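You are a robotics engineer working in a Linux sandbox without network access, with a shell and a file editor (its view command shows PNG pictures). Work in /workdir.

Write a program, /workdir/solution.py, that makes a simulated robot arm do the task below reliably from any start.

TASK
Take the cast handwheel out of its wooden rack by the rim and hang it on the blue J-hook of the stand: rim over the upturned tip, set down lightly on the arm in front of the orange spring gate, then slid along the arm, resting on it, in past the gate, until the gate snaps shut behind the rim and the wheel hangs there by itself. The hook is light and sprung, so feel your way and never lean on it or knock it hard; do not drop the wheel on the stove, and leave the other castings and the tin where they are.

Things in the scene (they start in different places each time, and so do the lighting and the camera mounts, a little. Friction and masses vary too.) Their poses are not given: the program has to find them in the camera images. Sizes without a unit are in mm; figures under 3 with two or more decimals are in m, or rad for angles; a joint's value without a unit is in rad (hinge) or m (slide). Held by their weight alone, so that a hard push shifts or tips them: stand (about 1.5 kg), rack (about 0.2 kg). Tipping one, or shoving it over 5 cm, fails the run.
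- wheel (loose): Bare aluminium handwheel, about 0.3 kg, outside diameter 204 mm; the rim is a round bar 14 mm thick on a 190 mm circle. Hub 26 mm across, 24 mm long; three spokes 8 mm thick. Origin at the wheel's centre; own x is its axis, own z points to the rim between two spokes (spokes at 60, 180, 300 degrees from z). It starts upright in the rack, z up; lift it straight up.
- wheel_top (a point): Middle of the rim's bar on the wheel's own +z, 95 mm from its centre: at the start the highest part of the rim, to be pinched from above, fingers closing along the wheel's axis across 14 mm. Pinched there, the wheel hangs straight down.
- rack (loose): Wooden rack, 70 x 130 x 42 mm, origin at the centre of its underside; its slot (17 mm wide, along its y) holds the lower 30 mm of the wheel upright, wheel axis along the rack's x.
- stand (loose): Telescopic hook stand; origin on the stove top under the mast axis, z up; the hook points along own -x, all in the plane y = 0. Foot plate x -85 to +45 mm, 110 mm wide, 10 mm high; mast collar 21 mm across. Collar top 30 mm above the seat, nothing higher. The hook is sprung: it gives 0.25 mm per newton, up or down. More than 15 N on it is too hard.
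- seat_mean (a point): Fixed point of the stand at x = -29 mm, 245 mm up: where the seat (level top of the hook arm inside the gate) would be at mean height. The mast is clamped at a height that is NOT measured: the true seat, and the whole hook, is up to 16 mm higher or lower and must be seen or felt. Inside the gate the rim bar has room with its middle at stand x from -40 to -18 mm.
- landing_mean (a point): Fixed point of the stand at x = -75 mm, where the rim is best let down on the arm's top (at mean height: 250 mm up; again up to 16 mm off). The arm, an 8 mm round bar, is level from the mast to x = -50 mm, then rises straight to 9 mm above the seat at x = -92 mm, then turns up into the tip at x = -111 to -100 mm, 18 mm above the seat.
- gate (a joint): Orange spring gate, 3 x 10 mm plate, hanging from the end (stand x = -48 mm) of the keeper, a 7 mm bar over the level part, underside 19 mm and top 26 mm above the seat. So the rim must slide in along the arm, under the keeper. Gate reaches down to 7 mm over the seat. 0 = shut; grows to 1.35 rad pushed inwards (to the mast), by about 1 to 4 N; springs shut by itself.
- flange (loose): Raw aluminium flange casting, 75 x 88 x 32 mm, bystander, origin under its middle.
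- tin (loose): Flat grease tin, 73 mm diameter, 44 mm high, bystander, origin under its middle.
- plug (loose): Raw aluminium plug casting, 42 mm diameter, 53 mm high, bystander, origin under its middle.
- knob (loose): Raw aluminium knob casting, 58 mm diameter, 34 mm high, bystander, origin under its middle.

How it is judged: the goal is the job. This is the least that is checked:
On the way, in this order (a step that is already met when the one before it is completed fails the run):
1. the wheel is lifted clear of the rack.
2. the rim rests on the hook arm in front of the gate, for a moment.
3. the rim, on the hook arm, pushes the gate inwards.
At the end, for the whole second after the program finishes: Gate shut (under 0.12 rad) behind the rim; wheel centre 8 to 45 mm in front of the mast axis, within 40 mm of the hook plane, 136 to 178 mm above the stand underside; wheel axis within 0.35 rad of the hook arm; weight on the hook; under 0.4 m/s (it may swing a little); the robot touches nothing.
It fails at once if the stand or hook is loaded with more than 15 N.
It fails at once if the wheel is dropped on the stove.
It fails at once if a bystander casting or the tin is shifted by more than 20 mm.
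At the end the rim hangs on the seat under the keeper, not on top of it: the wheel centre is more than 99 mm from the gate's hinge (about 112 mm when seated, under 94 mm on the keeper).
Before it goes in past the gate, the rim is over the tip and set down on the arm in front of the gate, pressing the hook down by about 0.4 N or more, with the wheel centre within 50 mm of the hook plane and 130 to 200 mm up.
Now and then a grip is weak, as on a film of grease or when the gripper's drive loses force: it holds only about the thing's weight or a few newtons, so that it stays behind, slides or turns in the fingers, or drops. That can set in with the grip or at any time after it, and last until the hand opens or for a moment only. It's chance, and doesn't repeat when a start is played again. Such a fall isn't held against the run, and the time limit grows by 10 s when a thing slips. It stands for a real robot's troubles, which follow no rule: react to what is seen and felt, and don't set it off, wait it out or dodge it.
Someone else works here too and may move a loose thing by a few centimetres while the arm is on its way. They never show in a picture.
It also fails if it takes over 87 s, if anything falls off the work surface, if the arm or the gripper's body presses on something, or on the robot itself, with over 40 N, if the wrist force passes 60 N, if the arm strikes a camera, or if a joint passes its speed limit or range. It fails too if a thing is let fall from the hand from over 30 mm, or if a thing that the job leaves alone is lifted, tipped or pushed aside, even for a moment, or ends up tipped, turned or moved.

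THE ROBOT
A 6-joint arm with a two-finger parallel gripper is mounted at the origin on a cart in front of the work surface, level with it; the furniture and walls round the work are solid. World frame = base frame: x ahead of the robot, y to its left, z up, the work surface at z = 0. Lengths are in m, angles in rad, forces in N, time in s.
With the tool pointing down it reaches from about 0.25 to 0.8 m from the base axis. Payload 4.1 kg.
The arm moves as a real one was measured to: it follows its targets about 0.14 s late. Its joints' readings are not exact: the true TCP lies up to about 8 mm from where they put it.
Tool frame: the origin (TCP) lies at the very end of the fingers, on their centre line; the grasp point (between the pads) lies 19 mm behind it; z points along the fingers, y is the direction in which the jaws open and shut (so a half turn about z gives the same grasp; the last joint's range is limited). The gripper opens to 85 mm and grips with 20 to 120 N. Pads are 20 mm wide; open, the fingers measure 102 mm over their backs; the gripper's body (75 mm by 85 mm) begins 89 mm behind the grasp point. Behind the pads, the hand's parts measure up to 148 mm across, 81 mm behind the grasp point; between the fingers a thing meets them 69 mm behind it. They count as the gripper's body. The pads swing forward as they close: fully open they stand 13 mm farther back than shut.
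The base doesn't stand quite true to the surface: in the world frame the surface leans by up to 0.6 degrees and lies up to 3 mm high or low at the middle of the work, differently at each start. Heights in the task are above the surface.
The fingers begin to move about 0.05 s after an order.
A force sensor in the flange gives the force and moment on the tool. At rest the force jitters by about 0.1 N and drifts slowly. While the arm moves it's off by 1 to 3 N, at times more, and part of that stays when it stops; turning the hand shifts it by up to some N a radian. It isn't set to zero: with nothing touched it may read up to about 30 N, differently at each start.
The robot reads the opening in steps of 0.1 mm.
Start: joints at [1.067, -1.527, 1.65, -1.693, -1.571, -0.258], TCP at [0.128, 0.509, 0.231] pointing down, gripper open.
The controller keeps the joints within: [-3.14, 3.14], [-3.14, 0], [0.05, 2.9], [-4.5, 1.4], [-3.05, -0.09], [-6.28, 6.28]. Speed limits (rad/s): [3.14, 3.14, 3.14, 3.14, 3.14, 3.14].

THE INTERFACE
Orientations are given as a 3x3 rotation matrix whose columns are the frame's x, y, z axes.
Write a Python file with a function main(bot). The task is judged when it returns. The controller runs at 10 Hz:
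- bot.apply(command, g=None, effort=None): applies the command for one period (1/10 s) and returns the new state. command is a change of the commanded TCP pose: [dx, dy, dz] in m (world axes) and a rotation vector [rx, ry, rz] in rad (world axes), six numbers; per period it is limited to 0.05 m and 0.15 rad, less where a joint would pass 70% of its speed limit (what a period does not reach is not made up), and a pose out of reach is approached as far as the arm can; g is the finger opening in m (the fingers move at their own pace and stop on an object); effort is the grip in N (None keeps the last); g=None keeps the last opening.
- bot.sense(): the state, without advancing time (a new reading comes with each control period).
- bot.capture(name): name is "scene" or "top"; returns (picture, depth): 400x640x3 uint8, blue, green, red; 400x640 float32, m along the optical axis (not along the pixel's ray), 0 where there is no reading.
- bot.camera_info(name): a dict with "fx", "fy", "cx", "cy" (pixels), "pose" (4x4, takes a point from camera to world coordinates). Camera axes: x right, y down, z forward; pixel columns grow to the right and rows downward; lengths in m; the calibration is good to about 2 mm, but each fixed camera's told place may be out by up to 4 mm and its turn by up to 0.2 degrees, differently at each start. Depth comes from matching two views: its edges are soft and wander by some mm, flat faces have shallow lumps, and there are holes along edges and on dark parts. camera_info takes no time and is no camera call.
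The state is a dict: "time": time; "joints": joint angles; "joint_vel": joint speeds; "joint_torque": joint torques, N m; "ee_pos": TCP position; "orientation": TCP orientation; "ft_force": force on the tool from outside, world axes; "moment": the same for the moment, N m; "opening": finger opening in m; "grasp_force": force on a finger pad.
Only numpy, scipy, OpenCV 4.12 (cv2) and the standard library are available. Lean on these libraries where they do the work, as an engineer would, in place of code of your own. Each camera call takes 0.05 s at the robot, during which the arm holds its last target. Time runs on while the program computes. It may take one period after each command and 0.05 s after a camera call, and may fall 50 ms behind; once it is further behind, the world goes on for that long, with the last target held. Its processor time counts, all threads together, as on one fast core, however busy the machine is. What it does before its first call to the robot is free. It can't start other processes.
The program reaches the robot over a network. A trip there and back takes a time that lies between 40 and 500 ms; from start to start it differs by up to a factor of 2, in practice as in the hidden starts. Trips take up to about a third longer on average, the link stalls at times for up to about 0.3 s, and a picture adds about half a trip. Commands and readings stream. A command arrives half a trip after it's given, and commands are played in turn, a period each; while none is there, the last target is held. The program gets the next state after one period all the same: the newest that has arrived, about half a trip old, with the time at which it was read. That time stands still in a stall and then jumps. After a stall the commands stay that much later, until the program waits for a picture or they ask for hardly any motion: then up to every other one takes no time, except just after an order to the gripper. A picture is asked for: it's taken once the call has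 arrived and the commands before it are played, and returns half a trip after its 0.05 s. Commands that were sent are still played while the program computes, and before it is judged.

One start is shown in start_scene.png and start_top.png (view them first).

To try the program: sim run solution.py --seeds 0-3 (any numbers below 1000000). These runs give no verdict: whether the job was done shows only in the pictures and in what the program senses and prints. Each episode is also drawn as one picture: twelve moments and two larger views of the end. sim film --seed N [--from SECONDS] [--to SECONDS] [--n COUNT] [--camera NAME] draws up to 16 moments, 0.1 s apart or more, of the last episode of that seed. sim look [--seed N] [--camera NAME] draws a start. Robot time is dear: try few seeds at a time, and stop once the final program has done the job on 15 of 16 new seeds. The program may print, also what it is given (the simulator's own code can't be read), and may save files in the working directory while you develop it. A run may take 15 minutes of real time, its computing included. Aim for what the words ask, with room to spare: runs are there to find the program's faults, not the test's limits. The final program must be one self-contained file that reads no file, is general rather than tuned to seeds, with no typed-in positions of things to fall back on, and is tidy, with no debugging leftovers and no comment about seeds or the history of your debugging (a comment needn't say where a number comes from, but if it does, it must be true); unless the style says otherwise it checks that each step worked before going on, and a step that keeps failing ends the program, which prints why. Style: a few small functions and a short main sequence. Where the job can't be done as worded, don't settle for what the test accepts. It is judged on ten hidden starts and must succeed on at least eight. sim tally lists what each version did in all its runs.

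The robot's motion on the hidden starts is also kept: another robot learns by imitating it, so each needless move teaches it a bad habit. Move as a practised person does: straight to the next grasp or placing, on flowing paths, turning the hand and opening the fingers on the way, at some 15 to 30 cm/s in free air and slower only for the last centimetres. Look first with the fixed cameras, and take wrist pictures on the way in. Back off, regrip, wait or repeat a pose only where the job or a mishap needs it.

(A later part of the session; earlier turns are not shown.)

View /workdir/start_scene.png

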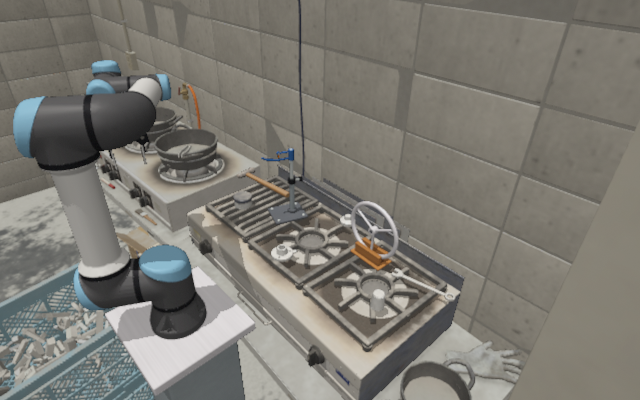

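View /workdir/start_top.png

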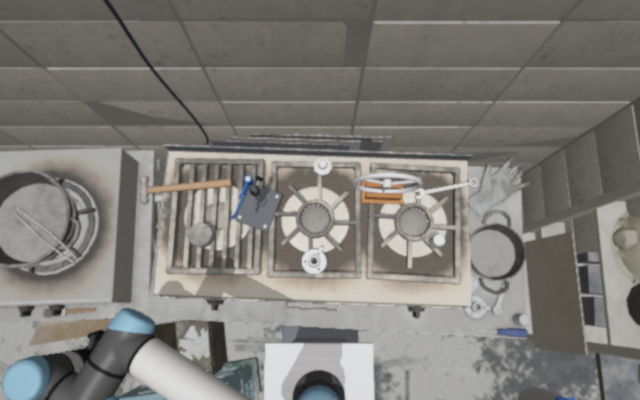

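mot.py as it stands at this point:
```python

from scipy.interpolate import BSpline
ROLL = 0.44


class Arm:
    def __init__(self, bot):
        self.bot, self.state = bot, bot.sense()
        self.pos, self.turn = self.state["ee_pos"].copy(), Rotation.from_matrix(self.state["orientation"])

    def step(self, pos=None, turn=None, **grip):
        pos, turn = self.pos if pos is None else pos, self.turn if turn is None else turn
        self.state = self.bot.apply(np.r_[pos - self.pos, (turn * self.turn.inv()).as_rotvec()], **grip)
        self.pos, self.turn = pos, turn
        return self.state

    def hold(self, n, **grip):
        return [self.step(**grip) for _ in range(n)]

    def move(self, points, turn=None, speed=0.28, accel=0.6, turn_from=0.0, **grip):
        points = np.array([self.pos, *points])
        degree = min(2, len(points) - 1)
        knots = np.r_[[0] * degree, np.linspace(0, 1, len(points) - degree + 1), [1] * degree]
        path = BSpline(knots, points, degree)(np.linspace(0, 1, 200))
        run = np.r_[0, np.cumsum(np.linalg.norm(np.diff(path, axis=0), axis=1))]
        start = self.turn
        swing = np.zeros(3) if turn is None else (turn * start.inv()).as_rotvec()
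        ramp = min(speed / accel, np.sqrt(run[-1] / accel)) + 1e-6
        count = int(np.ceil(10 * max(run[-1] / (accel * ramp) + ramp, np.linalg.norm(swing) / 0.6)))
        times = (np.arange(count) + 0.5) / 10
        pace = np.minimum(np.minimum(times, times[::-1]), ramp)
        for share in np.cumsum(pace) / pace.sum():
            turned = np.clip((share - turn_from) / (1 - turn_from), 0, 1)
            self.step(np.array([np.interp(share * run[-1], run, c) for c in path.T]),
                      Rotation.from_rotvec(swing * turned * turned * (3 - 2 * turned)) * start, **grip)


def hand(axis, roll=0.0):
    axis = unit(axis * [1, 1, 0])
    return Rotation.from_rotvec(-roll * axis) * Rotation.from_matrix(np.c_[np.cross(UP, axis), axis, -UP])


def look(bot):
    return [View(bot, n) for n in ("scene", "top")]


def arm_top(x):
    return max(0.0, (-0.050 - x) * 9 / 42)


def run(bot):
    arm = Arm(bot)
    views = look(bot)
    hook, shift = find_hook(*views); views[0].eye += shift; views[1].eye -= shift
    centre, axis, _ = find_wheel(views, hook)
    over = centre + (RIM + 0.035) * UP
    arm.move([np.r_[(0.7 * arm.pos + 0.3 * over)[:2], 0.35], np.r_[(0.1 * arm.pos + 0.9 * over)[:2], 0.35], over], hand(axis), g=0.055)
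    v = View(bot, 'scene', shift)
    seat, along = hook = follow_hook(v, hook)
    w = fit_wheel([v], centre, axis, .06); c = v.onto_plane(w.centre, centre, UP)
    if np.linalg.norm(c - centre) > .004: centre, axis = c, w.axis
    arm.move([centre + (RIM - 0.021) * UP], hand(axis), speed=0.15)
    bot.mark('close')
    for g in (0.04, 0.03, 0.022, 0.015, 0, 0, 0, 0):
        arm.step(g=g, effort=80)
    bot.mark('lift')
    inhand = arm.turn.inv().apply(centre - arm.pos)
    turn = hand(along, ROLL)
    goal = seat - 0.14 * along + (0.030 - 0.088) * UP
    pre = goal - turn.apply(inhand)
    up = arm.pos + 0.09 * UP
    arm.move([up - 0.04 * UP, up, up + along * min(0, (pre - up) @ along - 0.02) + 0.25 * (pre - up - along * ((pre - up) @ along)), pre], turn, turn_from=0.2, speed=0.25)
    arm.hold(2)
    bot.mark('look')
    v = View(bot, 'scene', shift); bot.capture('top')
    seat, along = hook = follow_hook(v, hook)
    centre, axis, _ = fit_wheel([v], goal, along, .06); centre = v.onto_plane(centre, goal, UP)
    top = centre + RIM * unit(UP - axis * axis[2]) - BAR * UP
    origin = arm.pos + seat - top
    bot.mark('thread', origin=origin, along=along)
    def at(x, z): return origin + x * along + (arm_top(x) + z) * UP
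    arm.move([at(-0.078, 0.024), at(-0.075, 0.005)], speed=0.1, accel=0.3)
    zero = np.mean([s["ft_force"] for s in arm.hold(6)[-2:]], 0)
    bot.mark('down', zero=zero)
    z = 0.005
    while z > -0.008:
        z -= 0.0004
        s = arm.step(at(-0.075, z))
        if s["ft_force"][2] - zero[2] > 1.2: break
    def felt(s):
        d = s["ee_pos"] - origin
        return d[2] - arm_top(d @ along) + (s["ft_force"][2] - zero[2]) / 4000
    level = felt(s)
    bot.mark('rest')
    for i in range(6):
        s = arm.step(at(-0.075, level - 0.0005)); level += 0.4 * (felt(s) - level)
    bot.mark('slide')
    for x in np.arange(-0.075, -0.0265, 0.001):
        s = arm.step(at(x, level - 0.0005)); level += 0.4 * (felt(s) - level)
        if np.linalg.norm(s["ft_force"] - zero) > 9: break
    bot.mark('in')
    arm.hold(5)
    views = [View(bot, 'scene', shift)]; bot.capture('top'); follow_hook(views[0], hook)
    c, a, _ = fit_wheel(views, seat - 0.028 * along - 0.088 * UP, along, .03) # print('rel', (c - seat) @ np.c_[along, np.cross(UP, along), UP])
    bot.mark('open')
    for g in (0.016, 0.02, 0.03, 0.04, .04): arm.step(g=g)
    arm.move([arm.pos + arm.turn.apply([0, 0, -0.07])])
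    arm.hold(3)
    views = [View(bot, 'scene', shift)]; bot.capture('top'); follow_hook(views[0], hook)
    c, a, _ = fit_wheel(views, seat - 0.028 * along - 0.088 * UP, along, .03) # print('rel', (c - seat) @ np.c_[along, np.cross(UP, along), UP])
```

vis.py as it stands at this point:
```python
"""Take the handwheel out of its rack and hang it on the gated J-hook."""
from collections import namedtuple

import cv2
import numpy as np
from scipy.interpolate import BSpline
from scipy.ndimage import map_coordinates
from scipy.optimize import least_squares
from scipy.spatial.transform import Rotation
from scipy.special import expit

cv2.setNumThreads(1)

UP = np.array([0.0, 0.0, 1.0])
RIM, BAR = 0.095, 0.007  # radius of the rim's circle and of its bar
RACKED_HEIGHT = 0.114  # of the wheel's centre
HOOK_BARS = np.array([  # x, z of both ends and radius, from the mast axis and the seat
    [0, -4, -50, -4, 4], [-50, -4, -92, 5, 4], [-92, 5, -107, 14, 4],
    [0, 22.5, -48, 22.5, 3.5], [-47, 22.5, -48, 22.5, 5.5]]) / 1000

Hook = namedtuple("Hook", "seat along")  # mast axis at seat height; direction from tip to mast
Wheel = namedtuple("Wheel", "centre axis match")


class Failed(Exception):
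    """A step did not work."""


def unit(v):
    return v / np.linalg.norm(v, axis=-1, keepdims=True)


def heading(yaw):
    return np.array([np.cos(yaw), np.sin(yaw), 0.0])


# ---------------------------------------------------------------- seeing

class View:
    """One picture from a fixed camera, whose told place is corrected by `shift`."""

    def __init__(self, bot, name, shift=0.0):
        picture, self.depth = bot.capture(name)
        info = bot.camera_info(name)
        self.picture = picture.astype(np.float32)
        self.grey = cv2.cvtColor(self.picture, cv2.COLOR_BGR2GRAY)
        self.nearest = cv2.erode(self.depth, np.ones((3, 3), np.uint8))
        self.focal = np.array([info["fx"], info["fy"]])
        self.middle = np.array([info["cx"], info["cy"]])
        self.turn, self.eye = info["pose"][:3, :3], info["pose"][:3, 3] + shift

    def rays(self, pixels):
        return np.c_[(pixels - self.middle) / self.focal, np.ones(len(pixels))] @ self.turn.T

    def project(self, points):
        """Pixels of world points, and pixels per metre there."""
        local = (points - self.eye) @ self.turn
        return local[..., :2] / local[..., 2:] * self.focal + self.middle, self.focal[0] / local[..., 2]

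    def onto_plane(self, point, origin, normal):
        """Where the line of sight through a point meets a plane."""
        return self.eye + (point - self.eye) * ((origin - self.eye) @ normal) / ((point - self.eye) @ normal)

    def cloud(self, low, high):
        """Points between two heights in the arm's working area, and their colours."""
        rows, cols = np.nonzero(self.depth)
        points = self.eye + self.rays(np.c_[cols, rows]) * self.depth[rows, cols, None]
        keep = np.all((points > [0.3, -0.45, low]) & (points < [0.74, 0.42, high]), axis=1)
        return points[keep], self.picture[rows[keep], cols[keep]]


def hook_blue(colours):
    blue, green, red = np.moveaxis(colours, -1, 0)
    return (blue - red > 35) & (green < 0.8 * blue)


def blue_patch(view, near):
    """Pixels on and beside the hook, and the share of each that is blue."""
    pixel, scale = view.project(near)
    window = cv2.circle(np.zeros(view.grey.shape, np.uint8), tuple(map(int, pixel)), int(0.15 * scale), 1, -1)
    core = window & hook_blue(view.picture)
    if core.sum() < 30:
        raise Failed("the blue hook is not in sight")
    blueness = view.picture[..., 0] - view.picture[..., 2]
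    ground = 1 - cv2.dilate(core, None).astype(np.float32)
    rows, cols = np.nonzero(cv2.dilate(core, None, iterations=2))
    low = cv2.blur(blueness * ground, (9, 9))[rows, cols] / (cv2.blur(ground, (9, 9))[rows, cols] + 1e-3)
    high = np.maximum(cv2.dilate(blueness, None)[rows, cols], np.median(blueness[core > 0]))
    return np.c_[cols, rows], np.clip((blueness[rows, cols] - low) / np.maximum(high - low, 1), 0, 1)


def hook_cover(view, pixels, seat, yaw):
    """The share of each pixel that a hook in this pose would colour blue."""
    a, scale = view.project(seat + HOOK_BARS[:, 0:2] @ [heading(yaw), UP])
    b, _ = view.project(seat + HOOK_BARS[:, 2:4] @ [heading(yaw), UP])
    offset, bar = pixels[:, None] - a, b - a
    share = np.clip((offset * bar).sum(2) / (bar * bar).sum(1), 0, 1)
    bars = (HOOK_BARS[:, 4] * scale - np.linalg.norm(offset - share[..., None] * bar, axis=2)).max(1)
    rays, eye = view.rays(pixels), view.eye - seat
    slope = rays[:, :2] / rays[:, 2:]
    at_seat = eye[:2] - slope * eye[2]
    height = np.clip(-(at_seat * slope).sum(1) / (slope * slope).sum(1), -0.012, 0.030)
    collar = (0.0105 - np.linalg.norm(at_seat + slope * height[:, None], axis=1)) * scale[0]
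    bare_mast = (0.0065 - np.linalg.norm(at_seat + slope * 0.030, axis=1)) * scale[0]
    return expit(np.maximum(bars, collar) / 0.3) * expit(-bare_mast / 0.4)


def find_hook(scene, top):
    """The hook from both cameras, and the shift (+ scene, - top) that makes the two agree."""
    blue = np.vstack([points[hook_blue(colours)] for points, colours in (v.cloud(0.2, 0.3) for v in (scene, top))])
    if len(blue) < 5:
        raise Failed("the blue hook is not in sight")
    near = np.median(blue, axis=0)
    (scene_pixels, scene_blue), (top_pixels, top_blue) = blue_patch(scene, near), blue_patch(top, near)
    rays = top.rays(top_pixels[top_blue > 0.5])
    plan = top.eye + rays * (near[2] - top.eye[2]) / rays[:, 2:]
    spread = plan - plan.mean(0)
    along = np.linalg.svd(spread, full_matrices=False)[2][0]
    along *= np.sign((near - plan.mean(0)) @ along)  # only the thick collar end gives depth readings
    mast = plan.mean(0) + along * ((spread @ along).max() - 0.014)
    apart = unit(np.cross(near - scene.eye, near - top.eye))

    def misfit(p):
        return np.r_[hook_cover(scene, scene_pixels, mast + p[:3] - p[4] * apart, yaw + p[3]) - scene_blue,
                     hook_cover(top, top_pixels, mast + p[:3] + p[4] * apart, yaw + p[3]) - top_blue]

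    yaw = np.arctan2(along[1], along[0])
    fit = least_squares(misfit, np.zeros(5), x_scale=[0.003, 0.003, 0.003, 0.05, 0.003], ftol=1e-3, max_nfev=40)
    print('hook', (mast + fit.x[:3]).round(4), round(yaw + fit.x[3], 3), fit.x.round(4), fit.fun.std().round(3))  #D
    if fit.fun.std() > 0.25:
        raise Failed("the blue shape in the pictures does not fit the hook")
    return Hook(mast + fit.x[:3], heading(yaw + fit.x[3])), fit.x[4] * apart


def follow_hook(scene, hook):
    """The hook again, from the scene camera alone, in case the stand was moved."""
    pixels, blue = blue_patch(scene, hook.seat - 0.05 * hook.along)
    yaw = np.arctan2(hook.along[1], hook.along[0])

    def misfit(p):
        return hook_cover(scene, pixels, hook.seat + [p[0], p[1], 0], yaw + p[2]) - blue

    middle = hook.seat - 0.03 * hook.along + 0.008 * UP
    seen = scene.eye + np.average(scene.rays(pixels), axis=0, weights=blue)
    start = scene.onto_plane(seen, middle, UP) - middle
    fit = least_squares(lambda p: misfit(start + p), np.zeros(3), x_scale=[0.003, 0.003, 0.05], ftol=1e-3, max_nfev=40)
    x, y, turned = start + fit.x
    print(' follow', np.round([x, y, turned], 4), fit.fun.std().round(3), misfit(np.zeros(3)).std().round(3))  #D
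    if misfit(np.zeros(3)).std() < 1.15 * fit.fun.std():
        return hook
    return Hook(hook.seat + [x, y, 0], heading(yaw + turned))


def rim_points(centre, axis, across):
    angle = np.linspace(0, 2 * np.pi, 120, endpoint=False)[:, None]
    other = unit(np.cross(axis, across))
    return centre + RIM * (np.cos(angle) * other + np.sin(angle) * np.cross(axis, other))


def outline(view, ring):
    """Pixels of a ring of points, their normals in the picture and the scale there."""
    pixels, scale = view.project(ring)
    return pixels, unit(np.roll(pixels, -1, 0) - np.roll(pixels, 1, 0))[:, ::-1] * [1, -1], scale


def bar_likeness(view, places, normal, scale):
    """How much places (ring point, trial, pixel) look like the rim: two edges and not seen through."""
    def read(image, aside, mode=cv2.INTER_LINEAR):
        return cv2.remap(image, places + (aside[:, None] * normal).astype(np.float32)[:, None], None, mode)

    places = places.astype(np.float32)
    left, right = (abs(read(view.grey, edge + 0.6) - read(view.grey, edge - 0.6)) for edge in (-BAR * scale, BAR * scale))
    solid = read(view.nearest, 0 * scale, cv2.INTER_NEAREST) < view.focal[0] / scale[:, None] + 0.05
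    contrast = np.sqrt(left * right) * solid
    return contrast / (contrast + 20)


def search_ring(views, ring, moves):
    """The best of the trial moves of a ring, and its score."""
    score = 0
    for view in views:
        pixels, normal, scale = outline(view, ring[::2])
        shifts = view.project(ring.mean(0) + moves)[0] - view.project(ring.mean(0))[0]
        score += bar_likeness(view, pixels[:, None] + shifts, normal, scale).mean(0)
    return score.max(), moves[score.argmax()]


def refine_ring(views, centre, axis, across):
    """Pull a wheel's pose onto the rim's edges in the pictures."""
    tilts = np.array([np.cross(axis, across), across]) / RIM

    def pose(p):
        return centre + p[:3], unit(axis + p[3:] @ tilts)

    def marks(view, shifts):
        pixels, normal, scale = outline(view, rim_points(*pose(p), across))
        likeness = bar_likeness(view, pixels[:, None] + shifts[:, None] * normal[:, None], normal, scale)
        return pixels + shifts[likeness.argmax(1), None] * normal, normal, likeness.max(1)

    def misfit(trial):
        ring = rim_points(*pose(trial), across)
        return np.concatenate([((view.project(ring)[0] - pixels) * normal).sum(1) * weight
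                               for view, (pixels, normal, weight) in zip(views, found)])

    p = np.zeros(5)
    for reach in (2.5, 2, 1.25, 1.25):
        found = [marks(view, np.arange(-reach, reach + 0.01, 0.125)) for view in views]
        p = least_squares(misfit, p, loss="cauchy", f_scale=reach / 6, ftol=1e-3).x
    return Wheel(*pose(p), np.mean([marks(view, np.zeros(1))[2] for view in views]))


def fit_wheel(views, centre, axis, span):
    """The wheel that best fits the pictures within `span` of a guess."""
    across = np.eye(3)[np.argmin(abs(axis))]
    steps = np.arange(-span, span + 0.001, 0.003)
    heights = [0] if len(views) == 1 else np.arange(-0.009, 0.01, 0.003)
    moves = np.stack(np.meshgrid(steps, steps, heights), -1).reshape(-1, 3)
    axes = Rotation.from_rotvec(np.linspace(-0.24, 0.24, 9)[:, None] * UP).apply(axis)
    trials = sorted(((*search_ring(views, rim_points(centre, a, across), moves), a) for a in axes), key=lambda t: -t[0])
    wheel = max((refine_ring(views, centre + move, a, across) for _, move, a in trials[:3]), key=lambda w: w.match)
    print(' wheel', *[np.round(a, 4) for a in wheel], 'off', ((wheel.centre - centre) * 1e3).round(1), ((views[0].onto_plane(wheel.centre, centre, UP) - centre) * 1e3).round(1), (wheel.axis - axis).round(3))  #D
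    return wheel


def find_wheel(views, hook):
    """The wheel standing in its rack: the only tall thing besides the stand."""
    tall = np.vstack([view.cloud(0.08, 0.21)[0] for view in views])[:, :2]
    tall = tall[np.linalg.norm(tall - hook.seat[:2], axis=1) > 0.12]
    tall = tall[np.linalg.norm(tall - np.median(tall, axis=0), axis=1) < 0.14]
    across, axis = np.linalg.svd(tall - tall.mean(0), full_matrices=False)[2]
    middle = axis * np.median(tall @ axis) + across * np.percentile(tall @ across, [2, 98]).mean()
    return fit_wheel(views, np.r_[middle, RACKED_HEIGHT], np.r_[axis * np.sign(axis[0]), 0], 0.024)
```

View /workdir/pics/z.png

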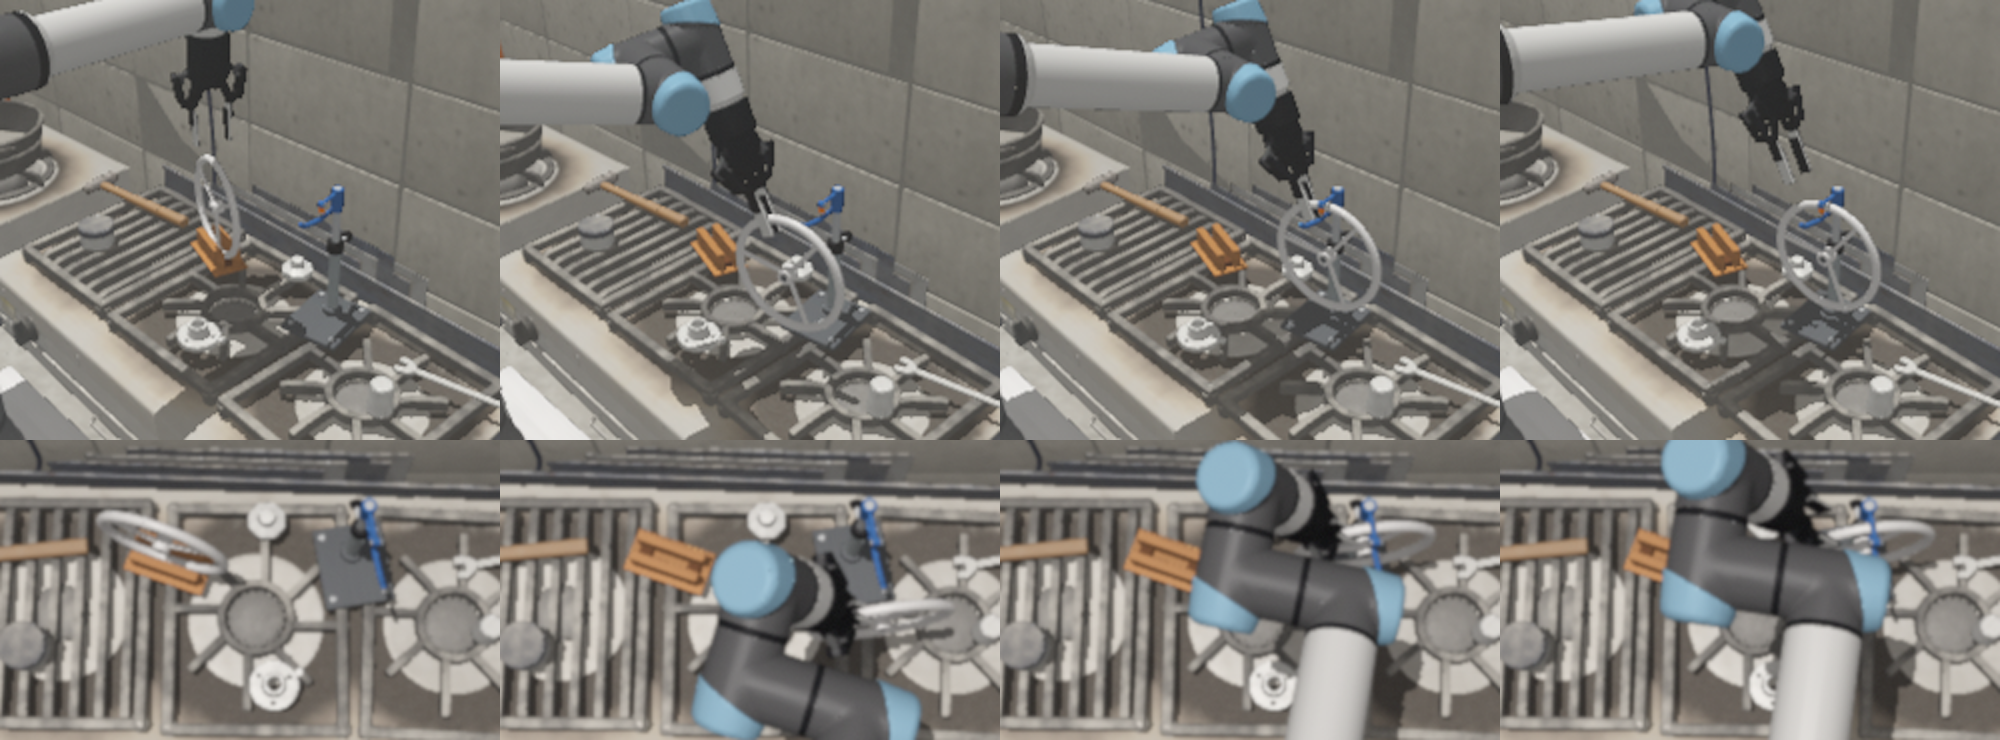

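```bash
cd /workdir; python3 - <<'E'
s=open('vis.py').read()
s=s.replace("from scipy.interpolate import BSpline\nfrom scipy.ndimage import map_coordinates\n","from scipy.ndimage import uniform_filter1d\n")
s=s.replace('''
Hook = named''','''STANDOFF_X, LANDING_X, DEEPEST_X = -0.165, -0.075, -0.021  # places of the rim along the hook
HOOK_STIFFNESS = 4000.0  # N/m
PRESS = 2.0  # N to rest on the hook arm with
LEVER = 0.24  # height of the force sensor over the rim's top at the hook
PINCH_DEPTH = 0.024  # of the rim's bar behind the fingertips
ROLL = 0.5  # turn about the wheel's axis that takes the fingers aside of the keeper
LEAN = 0.03  # tilt of the wheel that keeps its hub off the mast
OPEN, GRIP = 0.055, 80
GOOD_MATCH = 0.38
TRIES = 4

Hook = named''')
s=s.replace('''    """A step did not work."""
''','''    """The job cannot go on."""


class Mishap(Exception):
    """A step went wrong in a way that letting go and gripping afresh may mend."""
''')
open('vis.py','w').write(s)
E
cat > mot.py <<'E'


def rim_top(wheel):
    """The underside of the rim's highest part, by which it hangs."""
    return wheel.centre + RIM * unit(UP - wheel.axis * wheel.axis[2]) - BAR * UP


def arm_top(x):
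    """Height of the hook arm's top over the seat."""
    return max(0.0, (-0.050 - x) * 9 / 42)


class Eyes:
    """Where hook and wheel are. The arm hides them from above, so later looks use the scene camera."""

    def __init__(self, bot):
        self.bot = bot
        scene, top = View(bot, "scene"), View(bot, "top")
        self.hook, self.shift = find_hook(scene, top)
        scene.eye, top.eye = scene.eye + self.shift, top.eye - self.shift
        self.racked = find_wheel([scene, top], self.hook)
        if self.racked.match < GOOD_MATCH:
            raise Failed("no wheel is seen standing in the rack")

    def look(self):
        self.scene = View(self.bot, "scene", self.shift)

    def in_rack(self):
        """Whether the wheel stands in the rack; notes its new place if it was moved."""
        wheel = fit_wheel([self.scene], self.racked.centre, self.racked.axis, 0.066)
        if wheel.match < GOOD_MATCH:
            return False
        centre = self.scene.onto_plane(wheel.centre, self.racked.centre, UP)
        if np.linalg.norm(centre - self.racked.centre) > 0.003:
            self.racked = wheel._replace(centre=centre)
        return True

    def in_hand(self, centre, axis):
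        """The wheel held near the given pose. Its apparent size tells if it has slid down."""
        self.hook = follow_hook(self.scene, self.hook)
        wheel = fit_wheel([self.scene], centre, axis, 0.048)
        if wheel.match < GOOD_MATCH:
            raise Failed("the wheel is not seen in the hand")
        if abs(wheel.centre[2] - centre[2]) < 0.006:
            return wheel._replace(centre=(wheel.centre + self.scene.onto_plane(wheel.centre, centre, UP)) / 2)
        return wheel

    def on_hook(self):
        """The rim's place along the hook, or None if the wheel does not hang there."""
        seat, along = self.hook
        hanging = seat - (RIM - BAR) * UP
        wheel = fit_wheel([self.scene], hanging - 0.055 * along, along, 0.054)
        if wheel.match < GOOD_MATCH or abs(wheel.centre[2] - hanging[2]) > 0.02:
            return None
        height = arm_top((rim_top(wheel) - seat) @ along)
        wheel = wheel._replace(centre=self.scene.onto_plane(wheel.centre, hanging + height * UP, UP))
        print(' hangs', ((rim_top(wheel) - seat) @ along).round(4), ((wheel.centre - seat) @ np.c_[along, np.cross(UP, along)]).round(4))  #D
        return (rim_top(wheel) - seat) @ along


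# ---------------------------------------------------------------- moving and feeling

class Arm:
    """The commanded pose and the newest state."""

    def __init__(self, bot):
        self.bot, self.state = bot, bot.sense()
        self.pos, self.turn = self.state["ee_pos"], Rotation.from_matrix(self.state["orientation"])
        self.holding = False

    def step(self, pos=None, turn=None, **grip):
        pos, turn = self.pos if pos is None else pos, self.turn if turn is None else turn
        self.state = self.bot.apply(np.r_[pos - self.pos, (turn * self.turn.inv()).as_rotvec()], **grip)
        self.pos, self.turn = pos, turn
        if self.holding and self.state["opening"] < 0.004:
            raise Mishap("the rim is not between the fingers")
        return self.state

    def move(self, legs, turn=None, turning=(0, 1), ease=0.5, limit=20, **grip):
        """Flow through (point, speed) legs, turning over a share of the time; stop at a knock."""
        points = np.array([self.pos] + [point for point, _ in legs])
        arrivals = np.r_[0, np.cumsum(np.linalg.norm(np.diff(points, axis=0), axis=1) / [speed for _, speed in legs])]
        count = int(np.ceil((arrivals[-1] + ease) * 10))
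        times = np.linspace(-ease / 2, arrivals[-1] + ease / 2, count * 10 + 1)
        path = uniform_filter1d([np.interp(times, arrivals, c) for c in points.T], int(ease * 100), mode="nearest").T
        start, force = self.turn, self.state["ft_force"]
        swing = np.zeros(3) if turn is None else (turn * start.inv()).as_rotvec()
        for i in range(1, count + 1):
            share = np.interp(i / count, turning, (0, 1))
            self.step(path[i * 10], Rotation.from_rotvec(swing * share ** 2 * (3 - 2 * share)) * start, **grip)
            if np.linalg.norm(self.state["ft_force"] - force) > limit:
                self.step(self.state["ee_pos"])
                raise (Failed if self.holding else Mishap)("something is in the way")


class Track:
    """The held rim's way along the hook arm. Heights are over the arm's top as seen."""

    def __init__(self, arm, origin, along):
        self.arm, self.origin, self.along = arm, origin, along  # origin: TCP for a rim at the mast axis
        self.x = self.level = self.force = self.moment = 0.0
        REC.mark('track', origin=origin, along=along)  #D

    def point(self, x, height):
        return self.origin + x * self.along + (arm_top(x) + height) * UP

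    def tare(self, states, resting=0.0):
        self.force = np.mean([s["ft_force"][2] for s in states]) - resting
        self.moment = np.mean([s["moment"] for s in states], axis=0)
        REC.mark('tare', zero=np.mean([s["ft_force"] for s in states], 0), m0=self.moment)  #D

    def feel(self):
        """The rim's place and height, its load on the arm and its push towards the mast."""
        state = self.arm.state
        offset = state["ee_pos"] - self.origin
        x = offset @ self.along
        push = (state["moment"] - self.moment) @ np.cross(UP, self.along) / LEVER  # steadier than the force
        return x, offset[2] - arm_top(x), state["ft_force"][2] - self.force, push

    def rest_at(self, x):
        """One period resting on the arm. Height plus spring travel gives its level however late the reading."""
        self.x = x
        self.arm.step(self.point(x, self.level - PRESS / HOOK_STIFFNESS))
        _, height, load, _ = self.feel()
        self.level += 0.4 * (height + load / HOOK_STIFFNESS - self.level)
        if abs(self.level) > 0.025:
            raise Mishap("the rim gives way in the fingers")
        return load


def hand_turn(axis, roll=0.0):
    """The hand pointing down with its jaws along a wheel's axis, rolled about that axis."""
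    axis = unit(axis * [1, 1, 0])
    return Rotation.from_rotvec(-roll * axis) * Rotation.from_matrix(np.c_[np.cross(UP, axis), axis, -UP])


def pinch(arm):
    for opening in (0.042, 0.03, 0.022, 0.015, 0, 0):
        arm.step(g=opening, effort=GRIP)
    arm.holding = True
    for _ in range(10):
        state = arm.step()
        if state["opening"] < 0.0148 and state["grasp_force"] > 0:
            return
    raise Mishap("the fingers did not close on the rim")


def let_go(arm):
    """Open gently and draw the fingers straight back."""
    REC.mark('open')  #D
    arm.holding = False
    for opening in (0.016, 0.022, 0.032):
        arm.step(g=max(opening, arm.state["opening"]))
    arm.move([(arm.pos + arm.turn.apply([0, 0, -0.07]), 0.2)], ease=0.4, g=OPEN)


# ---------------------------------------------------------------- the steps

def take_from_rack(arm, eyes):
    """Pinch the top of the rim, after a last look from just above it."""
    over = eyes.racked.centre + (RIM + 0.035) * UP
    legs = [(over, 0.22)]
    if np.linalg.norm((over - arm.pos)[:2]) > 0.2:
        high = eyes.hook.seat[2] + 0.08
        legs[:0] = [(np.r_[(arm.pos + share * (over - arm.pos))[:2], high], 0.3) for share in (0.3, 0.85)]
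    arm.move(legs, hand_turn(eyes.racked.axis), ease=0.6, g=OPEN)
    eyes.look()
    if not eyes.in_rack():
        raise Failed("the wheel is no longer in the rack")
    eyes.hook = follow_hook(eyes.scene, eyes.hook)
    grasp = rim_top(eyes.racked) + (BAR - PINCH_DEPTH) * UP
    arm.move([(np.r_[grasp[:2], arm.pos[2] - 0.002], 0.15), (grasp, 0.13)],
             hand_turn(eyes.racked.axis), turning=(0, 0.7), ease=0.3, limit=12)
    REC.mark('close')  #D
    pinch(arm)


def carry_to_hook(arm, eyes):
    """Lift the wheel straight out and bring it, hanging plumb, before the tip. Returns its centre."""
    REC.mark('lift')  #D
    seat, along = eyes.hook
    turn = hand_turn(along)
    to_centre = (turn * arm.turn.inv()).apply(eyes.racked.centre - arm.pos)
    aside = (RIM - PINCH_DEPTH) * np.sin(ROLL) * np.cross(UP, along)
    front = seat + STANDOFF_X * along + aside + 0.026 * UP
    lifted = arm.pos + 0.085 * UP
    way = front - lifted
    round_tip = lifted + 0.4 * way + 0.5 * min(0, way @ along) * along
    arm.move([(lifted, 0.15), (round_tip, 0.26), (front, 0.26)], turn, turning=(0.35, 0.95))
    for _ in range(2):  # the arm follows late
        arm.step()
    return front + to_centre


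def thread(arm, eyes, centre):
    """Pass the rim over the tip to just above the landing, rolling the fingers aside on the way."""
    eyes.look()
    wheel = eyes.in_hand(centre, arm.turn.apply([0, 1, 0]))
    seat, along = eyes.hook
    square = Rotation.align_vectors(unit(along - LEAN * UP), wheel.axis)[0]
    swing = square * Rotation.from_rotvec(-ROLL * wheel.axis)
    from_tcp = Wheel(swing.apply(wheel.centre - arm.pos), swing.apply(wheel.axis), wheel.match)
    track = Track(arm, seat - rim_top(from_tcp), along)
    over = track.point(LANDING_X - 0.004, 0.044)
    arm.move([(over - 0.055 * along, 0.12), (over, 0.12), (track.point(LANDING_X, 0.007), 0.06)],
             swing * arm.turn, turning=(0.15, 0.92), ease=0.4, limit=10)
    return track


def set_down(arm, track):
    """Lower the rim until the hook arm is felt to carry it. Returns whether it does."""
    height = 0.007
    track.tare([arm.step(track.point(LANDING_X, height - 0.0002 * i)) for i in range(5)][2:])
    height -= 0.0008
    while track.feel()[2] < 1.2:
        height = max(height - 0.0005, track.feel()[1] - 0.0016)
        if height < -0.018:
            return False
        arm.step(track.point(LANDING_X, height))
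    _, height, load, _ = track.feel()
    track.level = height + load / HOOK_STIFFNESS
    carried = 0
    for _ in range(50):
        carried += track.rest_at(LANDING_X) > 0.7 * PRESS
        if carried == 4:
            print(' level %.4f' % track.level)  #D
            return True
    return False


def put_on_hook(arm, eyes):
    centre = carry_to_hook(arm, eyes)
    front, plumb = arm.pos, arm.turn
    for _ in range(2):
        track = thread(arm, eyes, centre)
        if set_down(arm, track):
            return track
        print("The hook arm was not felt under the rim; looking again.")
        arm.move([(track.point(LANDING_X, 0.044), 0.08), (front, 0.12)], plumb, limit=10)
    raise Failed("the rim does not come to rest on the hook arm")


def regrip_on_hook(arm, hook, x):
    """Pinch the rim of the wheel where it hangs short of the seat."""
    turn = hand_turn(hook.along, ROLL)
    back = turn.apply([0, 0, -1])
    track = Track(arm, hook.seat - (RIM - BAR) * UP + (RIM - PINCH_DEPTH) * back, hook.along)
    grasp = track.point(x, 0)
    arm.move([(grasp + 0.06 * back, 0.12), (grasp, 0.08)], turn, turning=(0, 0.5), ease=0.3, limit=8, g=OPEN)
    pinch(arm)
    return track


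def slide_in(track):
    """Slide along the arm until the gate's resistance has come and gone. Returns whether it has."""
    REC.mark('slide')  #D
    end, peak, least, snapped = DEEPEST_X, 0.0, np.inf, False
    while track.x < end:
        track.rest_at(min(track.x + 0.0012, track.feel()[0] + 0.005, end))
        x, _, load, push = track.feel()
        if push > 6.5 or abs(load) > 9:
            for place in np.arange(x, x - 0.004 if x > -0.035 else LANDING_X, -0.002):
                track.rest_at(place)
            raise Mishap("the rim jams on the hook")
        peak = max(peak, push)
        if not snapped and x > -0.046 and peak - push > max(0.35, 0.3 * peak):
            end, snapped = x + 0.007, True
            print(' snap %.4f peak %.2f' % (x, peak))  #D
        if snapped:
            least = min(least, push)
            if push > least + 1.2:  # the hub has met the mast
                end = x - 0.001
    for _ in range(2):
        track.rest_at(end)
    return snapped


def hang_wheel(arm, eyes):
    x = None
    for _ in range(TRIES):
        snapped = False
        try:
            if x is None:
                take_from_rack(arm, eyes)
                track = put_on_hook(arm, eyes)
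            else:
                track = regrip_on_hook(arm, eyes.hook, x)
            snapped = slide_in(track)
        except Mishap as mishap:
            print(f"Mishap: {mishap}.")
        let_go(arm)
        eyes.look()
        x = eyes.on_hook()
        if x is None and not eyes.in_rack():
            raise Failed("the wheel has fallen: it is neither on the hook nor in the rack")
        if x is not None and x > (-0.037 if snapped else -0.032):
            return
    raise Failed(f"the wheel is not behind the gate after {TRIES} tries")


def main(bot):
    try:
        hang_wheel(Arm(bot), Eyes(bot))
        print("The wheel hangs behind the gate.")
    except Failed as failure:
        print(f"Stopped: {failure}.")
E
python3 - <<'E'
s=open('mot.py').read()
s=s.replace('''g=OPEN)
    pinch(arm)
    return track''','''g=OPEN)
    track.tare([arm.step() for _ in range(5)][3:], resting=WEIGHT)
    pinch(arm)
    for _ in range(4):
        track.rest_at(x)
    return track''')
open('mot.py','w').write(s)
s=open('vis.py').read()
s=s.replace("PRESS = 2.0  # N to rest on the hook arm with","WEIGHT, PRESS = 3.0, 2.0  # N: the wheel's weight, and how much of it to rest on the hook arm")
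open('vis.py','w').write(s)
E
cat > build.sh <<'E'
cat vis.py mot.py | grep -v '#D$' > solution.py
(cat vis.py mot.py | sed 's/^def main/def run/'; cat rec.py) > dev.py
E
sh build.sh
cat > t2.py <<'E'
from vis import *
import pickle,glob,io,contextlib
np.set_printoptions(suppress=True)
class B:
    def __init__(s,d,k=0): s.d=d;s.k=k
    def capture(s,n): return s.d[n][s.k]
    def camera_info(s,n): return s.d[n+'_i']
import solution as S
for f in sorted(glob.glob('data/g_*')):
    e=S.Eyes(B(pickle.load(open(f,'rb'))));e.look()
    w=S.fit_wheel([e.scene],e.racked.centre+[.01,.01,.012],e.racked.axis,.048)
    no=S.fit_wheel([e.scene],e.hook.seat-.088*UP-.055*e.hook.along,e.hook.along,.054)
    no2=S.fit_wheel([e.scene],np.array([.42,0,.114]),e.hook.along,.066)
    print(round(e.racked.match,2),round(w.match,2),((w.centre-e.racked.centre)*1e3).round(1),(w.axis-e.racked.axis).round(3),'false',round(no.match,2),round(no2.match,2))
E
python3 t2.py; sim run dev.py --seeds 1-4
```

```text
0.5 0.52 [ 7.   6.  -5.3] [-0.008  0.024  0.02 ] false 0.18 0.2
0.55 0.6 [ 3.9  3.1 -3.7] [-0.001  0.009  0.001] false 0.25 0.23
0.56 0.6 [ 3.5  4.3 -3.2] [ 0.001  0.003 -0.002] false 0.16 0.19
0.55 0.58 [-7.6 -8.4  6.2] [-0.002 -0.005 -0.006] false 0.26 0.42
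0.57 0.65 [-3.6 -2.8  3.7] [-0.001 -0.005  0.   ] false 0.29 0.21
0.48 0.59 [ 35.6  29.5 -29.2] [-0.024 -0.069  0.027] false 0.16 0.25
0.53 0.6 [-0.9 -1.8  1.1] [0.    0.002 0.009] false 0.16 0.24
0.54 0.61 [-10.5  -8.6   9. ] [-0.001 -0.007  0.002] false 0.2 0.16
seed 1: ran (29.47 s, 0.59 s of it while the program computed)
  peaks (forces smoothed over 0.04 s; joint_speed as a share of its limit): {'wrist_N': 10.46, 'joint_speed': 0.31}
  printed:
    hook [0.6032 0.1993 0.2546] -0.061 [-0.004  -0.0045  0.009  -0.012   0.0028] 0.138
     wheel [ 0.5862 -0.1678  0.1142] [ 0.9512  0.3082 -0.0108] 0.4979 off [ -1.2 -11.9   0.2] [ -1.  -11.8  -0. ] [-0.014  0.045 -0.011]
     wheel [ 0.6117 -0.1461  0.0919] [ 0.9276  0.3736 -0.0012] 0.5017 off [ 25.5  21.7 -22.3] [2.2 2.6 0. ] [-0.024  0.065  0.01 ]
     follow [-0.0005 -0.0007 -0.0149] 0.12 0.121
     follow [-0.0005 -0.0007 -0.0158] 0.121 0.121
     wheel [0.4267 0.2227 0.2242] [ 0.994  -0.1085 -0.0142] 0.4454 off [-13.8 -20.8  14.6] [ 0.5  1.9 -0. ] [-0.004 -0.047 -0.014]
    The hook arm was not felt under the rim; looking again.
     follow [ 0.05   0.001 -0.053] 0.117 0.588
     wheel [0.4338 0.2304 0.2187] [ 0.9958 -0.0908 -0.0136] 0.4436 off [ -6.6 -13.1   9.1] [ 2.3  1.1 -0. ] [-0.002 -0.029 -0.014]
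    The hook arm was not felt under the rim; looking again.
    Stopped: something is in the way.
    data/r_71543.pkl
seed 2: ran (17.57 s, 0.53 s of it while the program computed)
  peaks (forces smoothed over 0.04 s; joint_speed as a share of its limit): {'wrist_N': 9.54, 'joint_speed': 0.19}
  printed:
    hook [ 0.6085 -0.1482  0.2502] -0.318 [-0.0027  0.0023  0.0055  0.0008 -0.0033] 0.127
     wheel [0.5823 0.1544 0.1167] [ 0.9599 -0.2802 -0.0009] 0.546 off [-2.8 -5.6  2.7] [ 0.1 -2.1 -0. ] [ 0.007  0.024 -0.001]
     wheel [0.5742 0.1452 0.1234] [ 0.9591 -0.2829 -0.0074] 0.5762 off [-8.  -9.1  6.7] [-0.8 -0.4 -0. ] [-0.001 -0.003 -0.007]
     follow [0.0001 0.0001 0.0057] 0.13 0.13
     follow [-0.     -0.     -0.0018] 0.128 0.128
     wheel [ 0.4529 -0.0748  0.2122] [ 0.9435 -0.3314  0.0009] 0.4874 off [ -9.4 -10.6   7. ] [-2.2 -2.5  0. ] [-0.006 -0.019  0.001]
    The hook arm was not felt under the rim; looking again.
    Stopped: something is in the way.
    data/r_70608.pkl
seed 3: ran (12.61 s, 0.56 s of it while the program computed)
  peaks (forces smoothed over 0.04 s; joint_speed as a share of its limit): {'wrist_N': 22.65, 'joint_speed': 0.28}; upsets: ['stand was moved 25 mm at 10.0 s']
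  printed:
    hook [0.5638 0.1452 0.2456] -0.225 [-0.0051 -0.0012  0.0043 -0.01   -0.0011] 0.139
     wheel [ 0.5655 -0.1716  0.1141] [0.9984 0.0551 0.0089] 0.5554 off [ -2.6 -13.    0.1] [ -2.4 -12.9  -0. ] [-0.001  0.032  0.009]
     wheel [ 0.5707 -0.1675  0.1085] [0.9976 0.0674 0.0139] 0.4701 off [ 5.2  4.1 -5.6] [-0.8 -0.8  0. ] [-0.001  0.012  0.005]
     follow [ 0.     -0.     -0.0006] 0.124 0.124
     follow [0.     0.     0.0003] 0.124 0.124
     wheel [0.3979 0.191  0.2144] [ 0.966  -0.2587  0.0019] 0.4444 off [-13.6 -24.1  13.8] [-0.2 -3.  -0. ] [-0.009 -0.035  0.002]
    Stopped: something is in the way.
    data/r_05543.pkl
seed 4: ran (18.08 s, 0.61 s of it while the program computed)
  peaks (forces smoothed over 0.04 s; joint_speed as a share of its limit): {'wrist_N': 3.74, 'joint_speed': 0.21}
  printed:
    hook [ 0.6051 -0.1726  0.2589] -0.235 [-0.0006  0.0011  0.0054  0.002   0.    ] 0.138
     wheel [0.6347 0.1711 0.1145] [ 0.9577 -0.2877 -0.0048] 0.4762 off [-2.3  0.1  0.5] [-1.8  0.7 -0. ] [ 0.017  0.052 -0.005]
     wheel [0.6857 0.2176 0.0725] [ 0.9392 -0.3414  0.036 ] 0.4959 off [ 51.1  46.4 -42. ] [ 5.6 -5.3  0. ] [-0.018 -0.054  0.041]
     follow [-0.0003 -0.0004 -0.0111] 0.136 0.137
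     follow [-0.0004 -0.0004 -0.0115] 0.136 0.137
     wheel [ 0.447  -0.0994  0.2099] [ 0.968  -0.251  -0.0066] 0.5444 off [-8.8  2.5 -4.1] [-12.8  -1.7   0. ] [-0.005 -0.019 -0.007]
     level 0.0058
     snap -0.0353 peak 2.82
     wheel [ 0.5748 -0.1674  0.1738] [ 0.9734 -0.229  -0.0112] 0.5248 off [23.2 -7.6  2.9] [26.3 -5.  -0. ] [ 0.001  0.003 -0.011]
     hangs -0.0272 [-0.0282  0.0012]
    The wheel hangs behind the gate.
    data/r_54331.pkl
seed 1 drawn, picture: /workdir/pics/film_14_1.png
seed 2 drawn, picture: /workdir/pics/film_14_2.png
seed 3 drawn, picture: /workdir/pics/film_14_3.png
seed 4 drawn, picture: /workdir/pics/film_14_4.png
4 run
```

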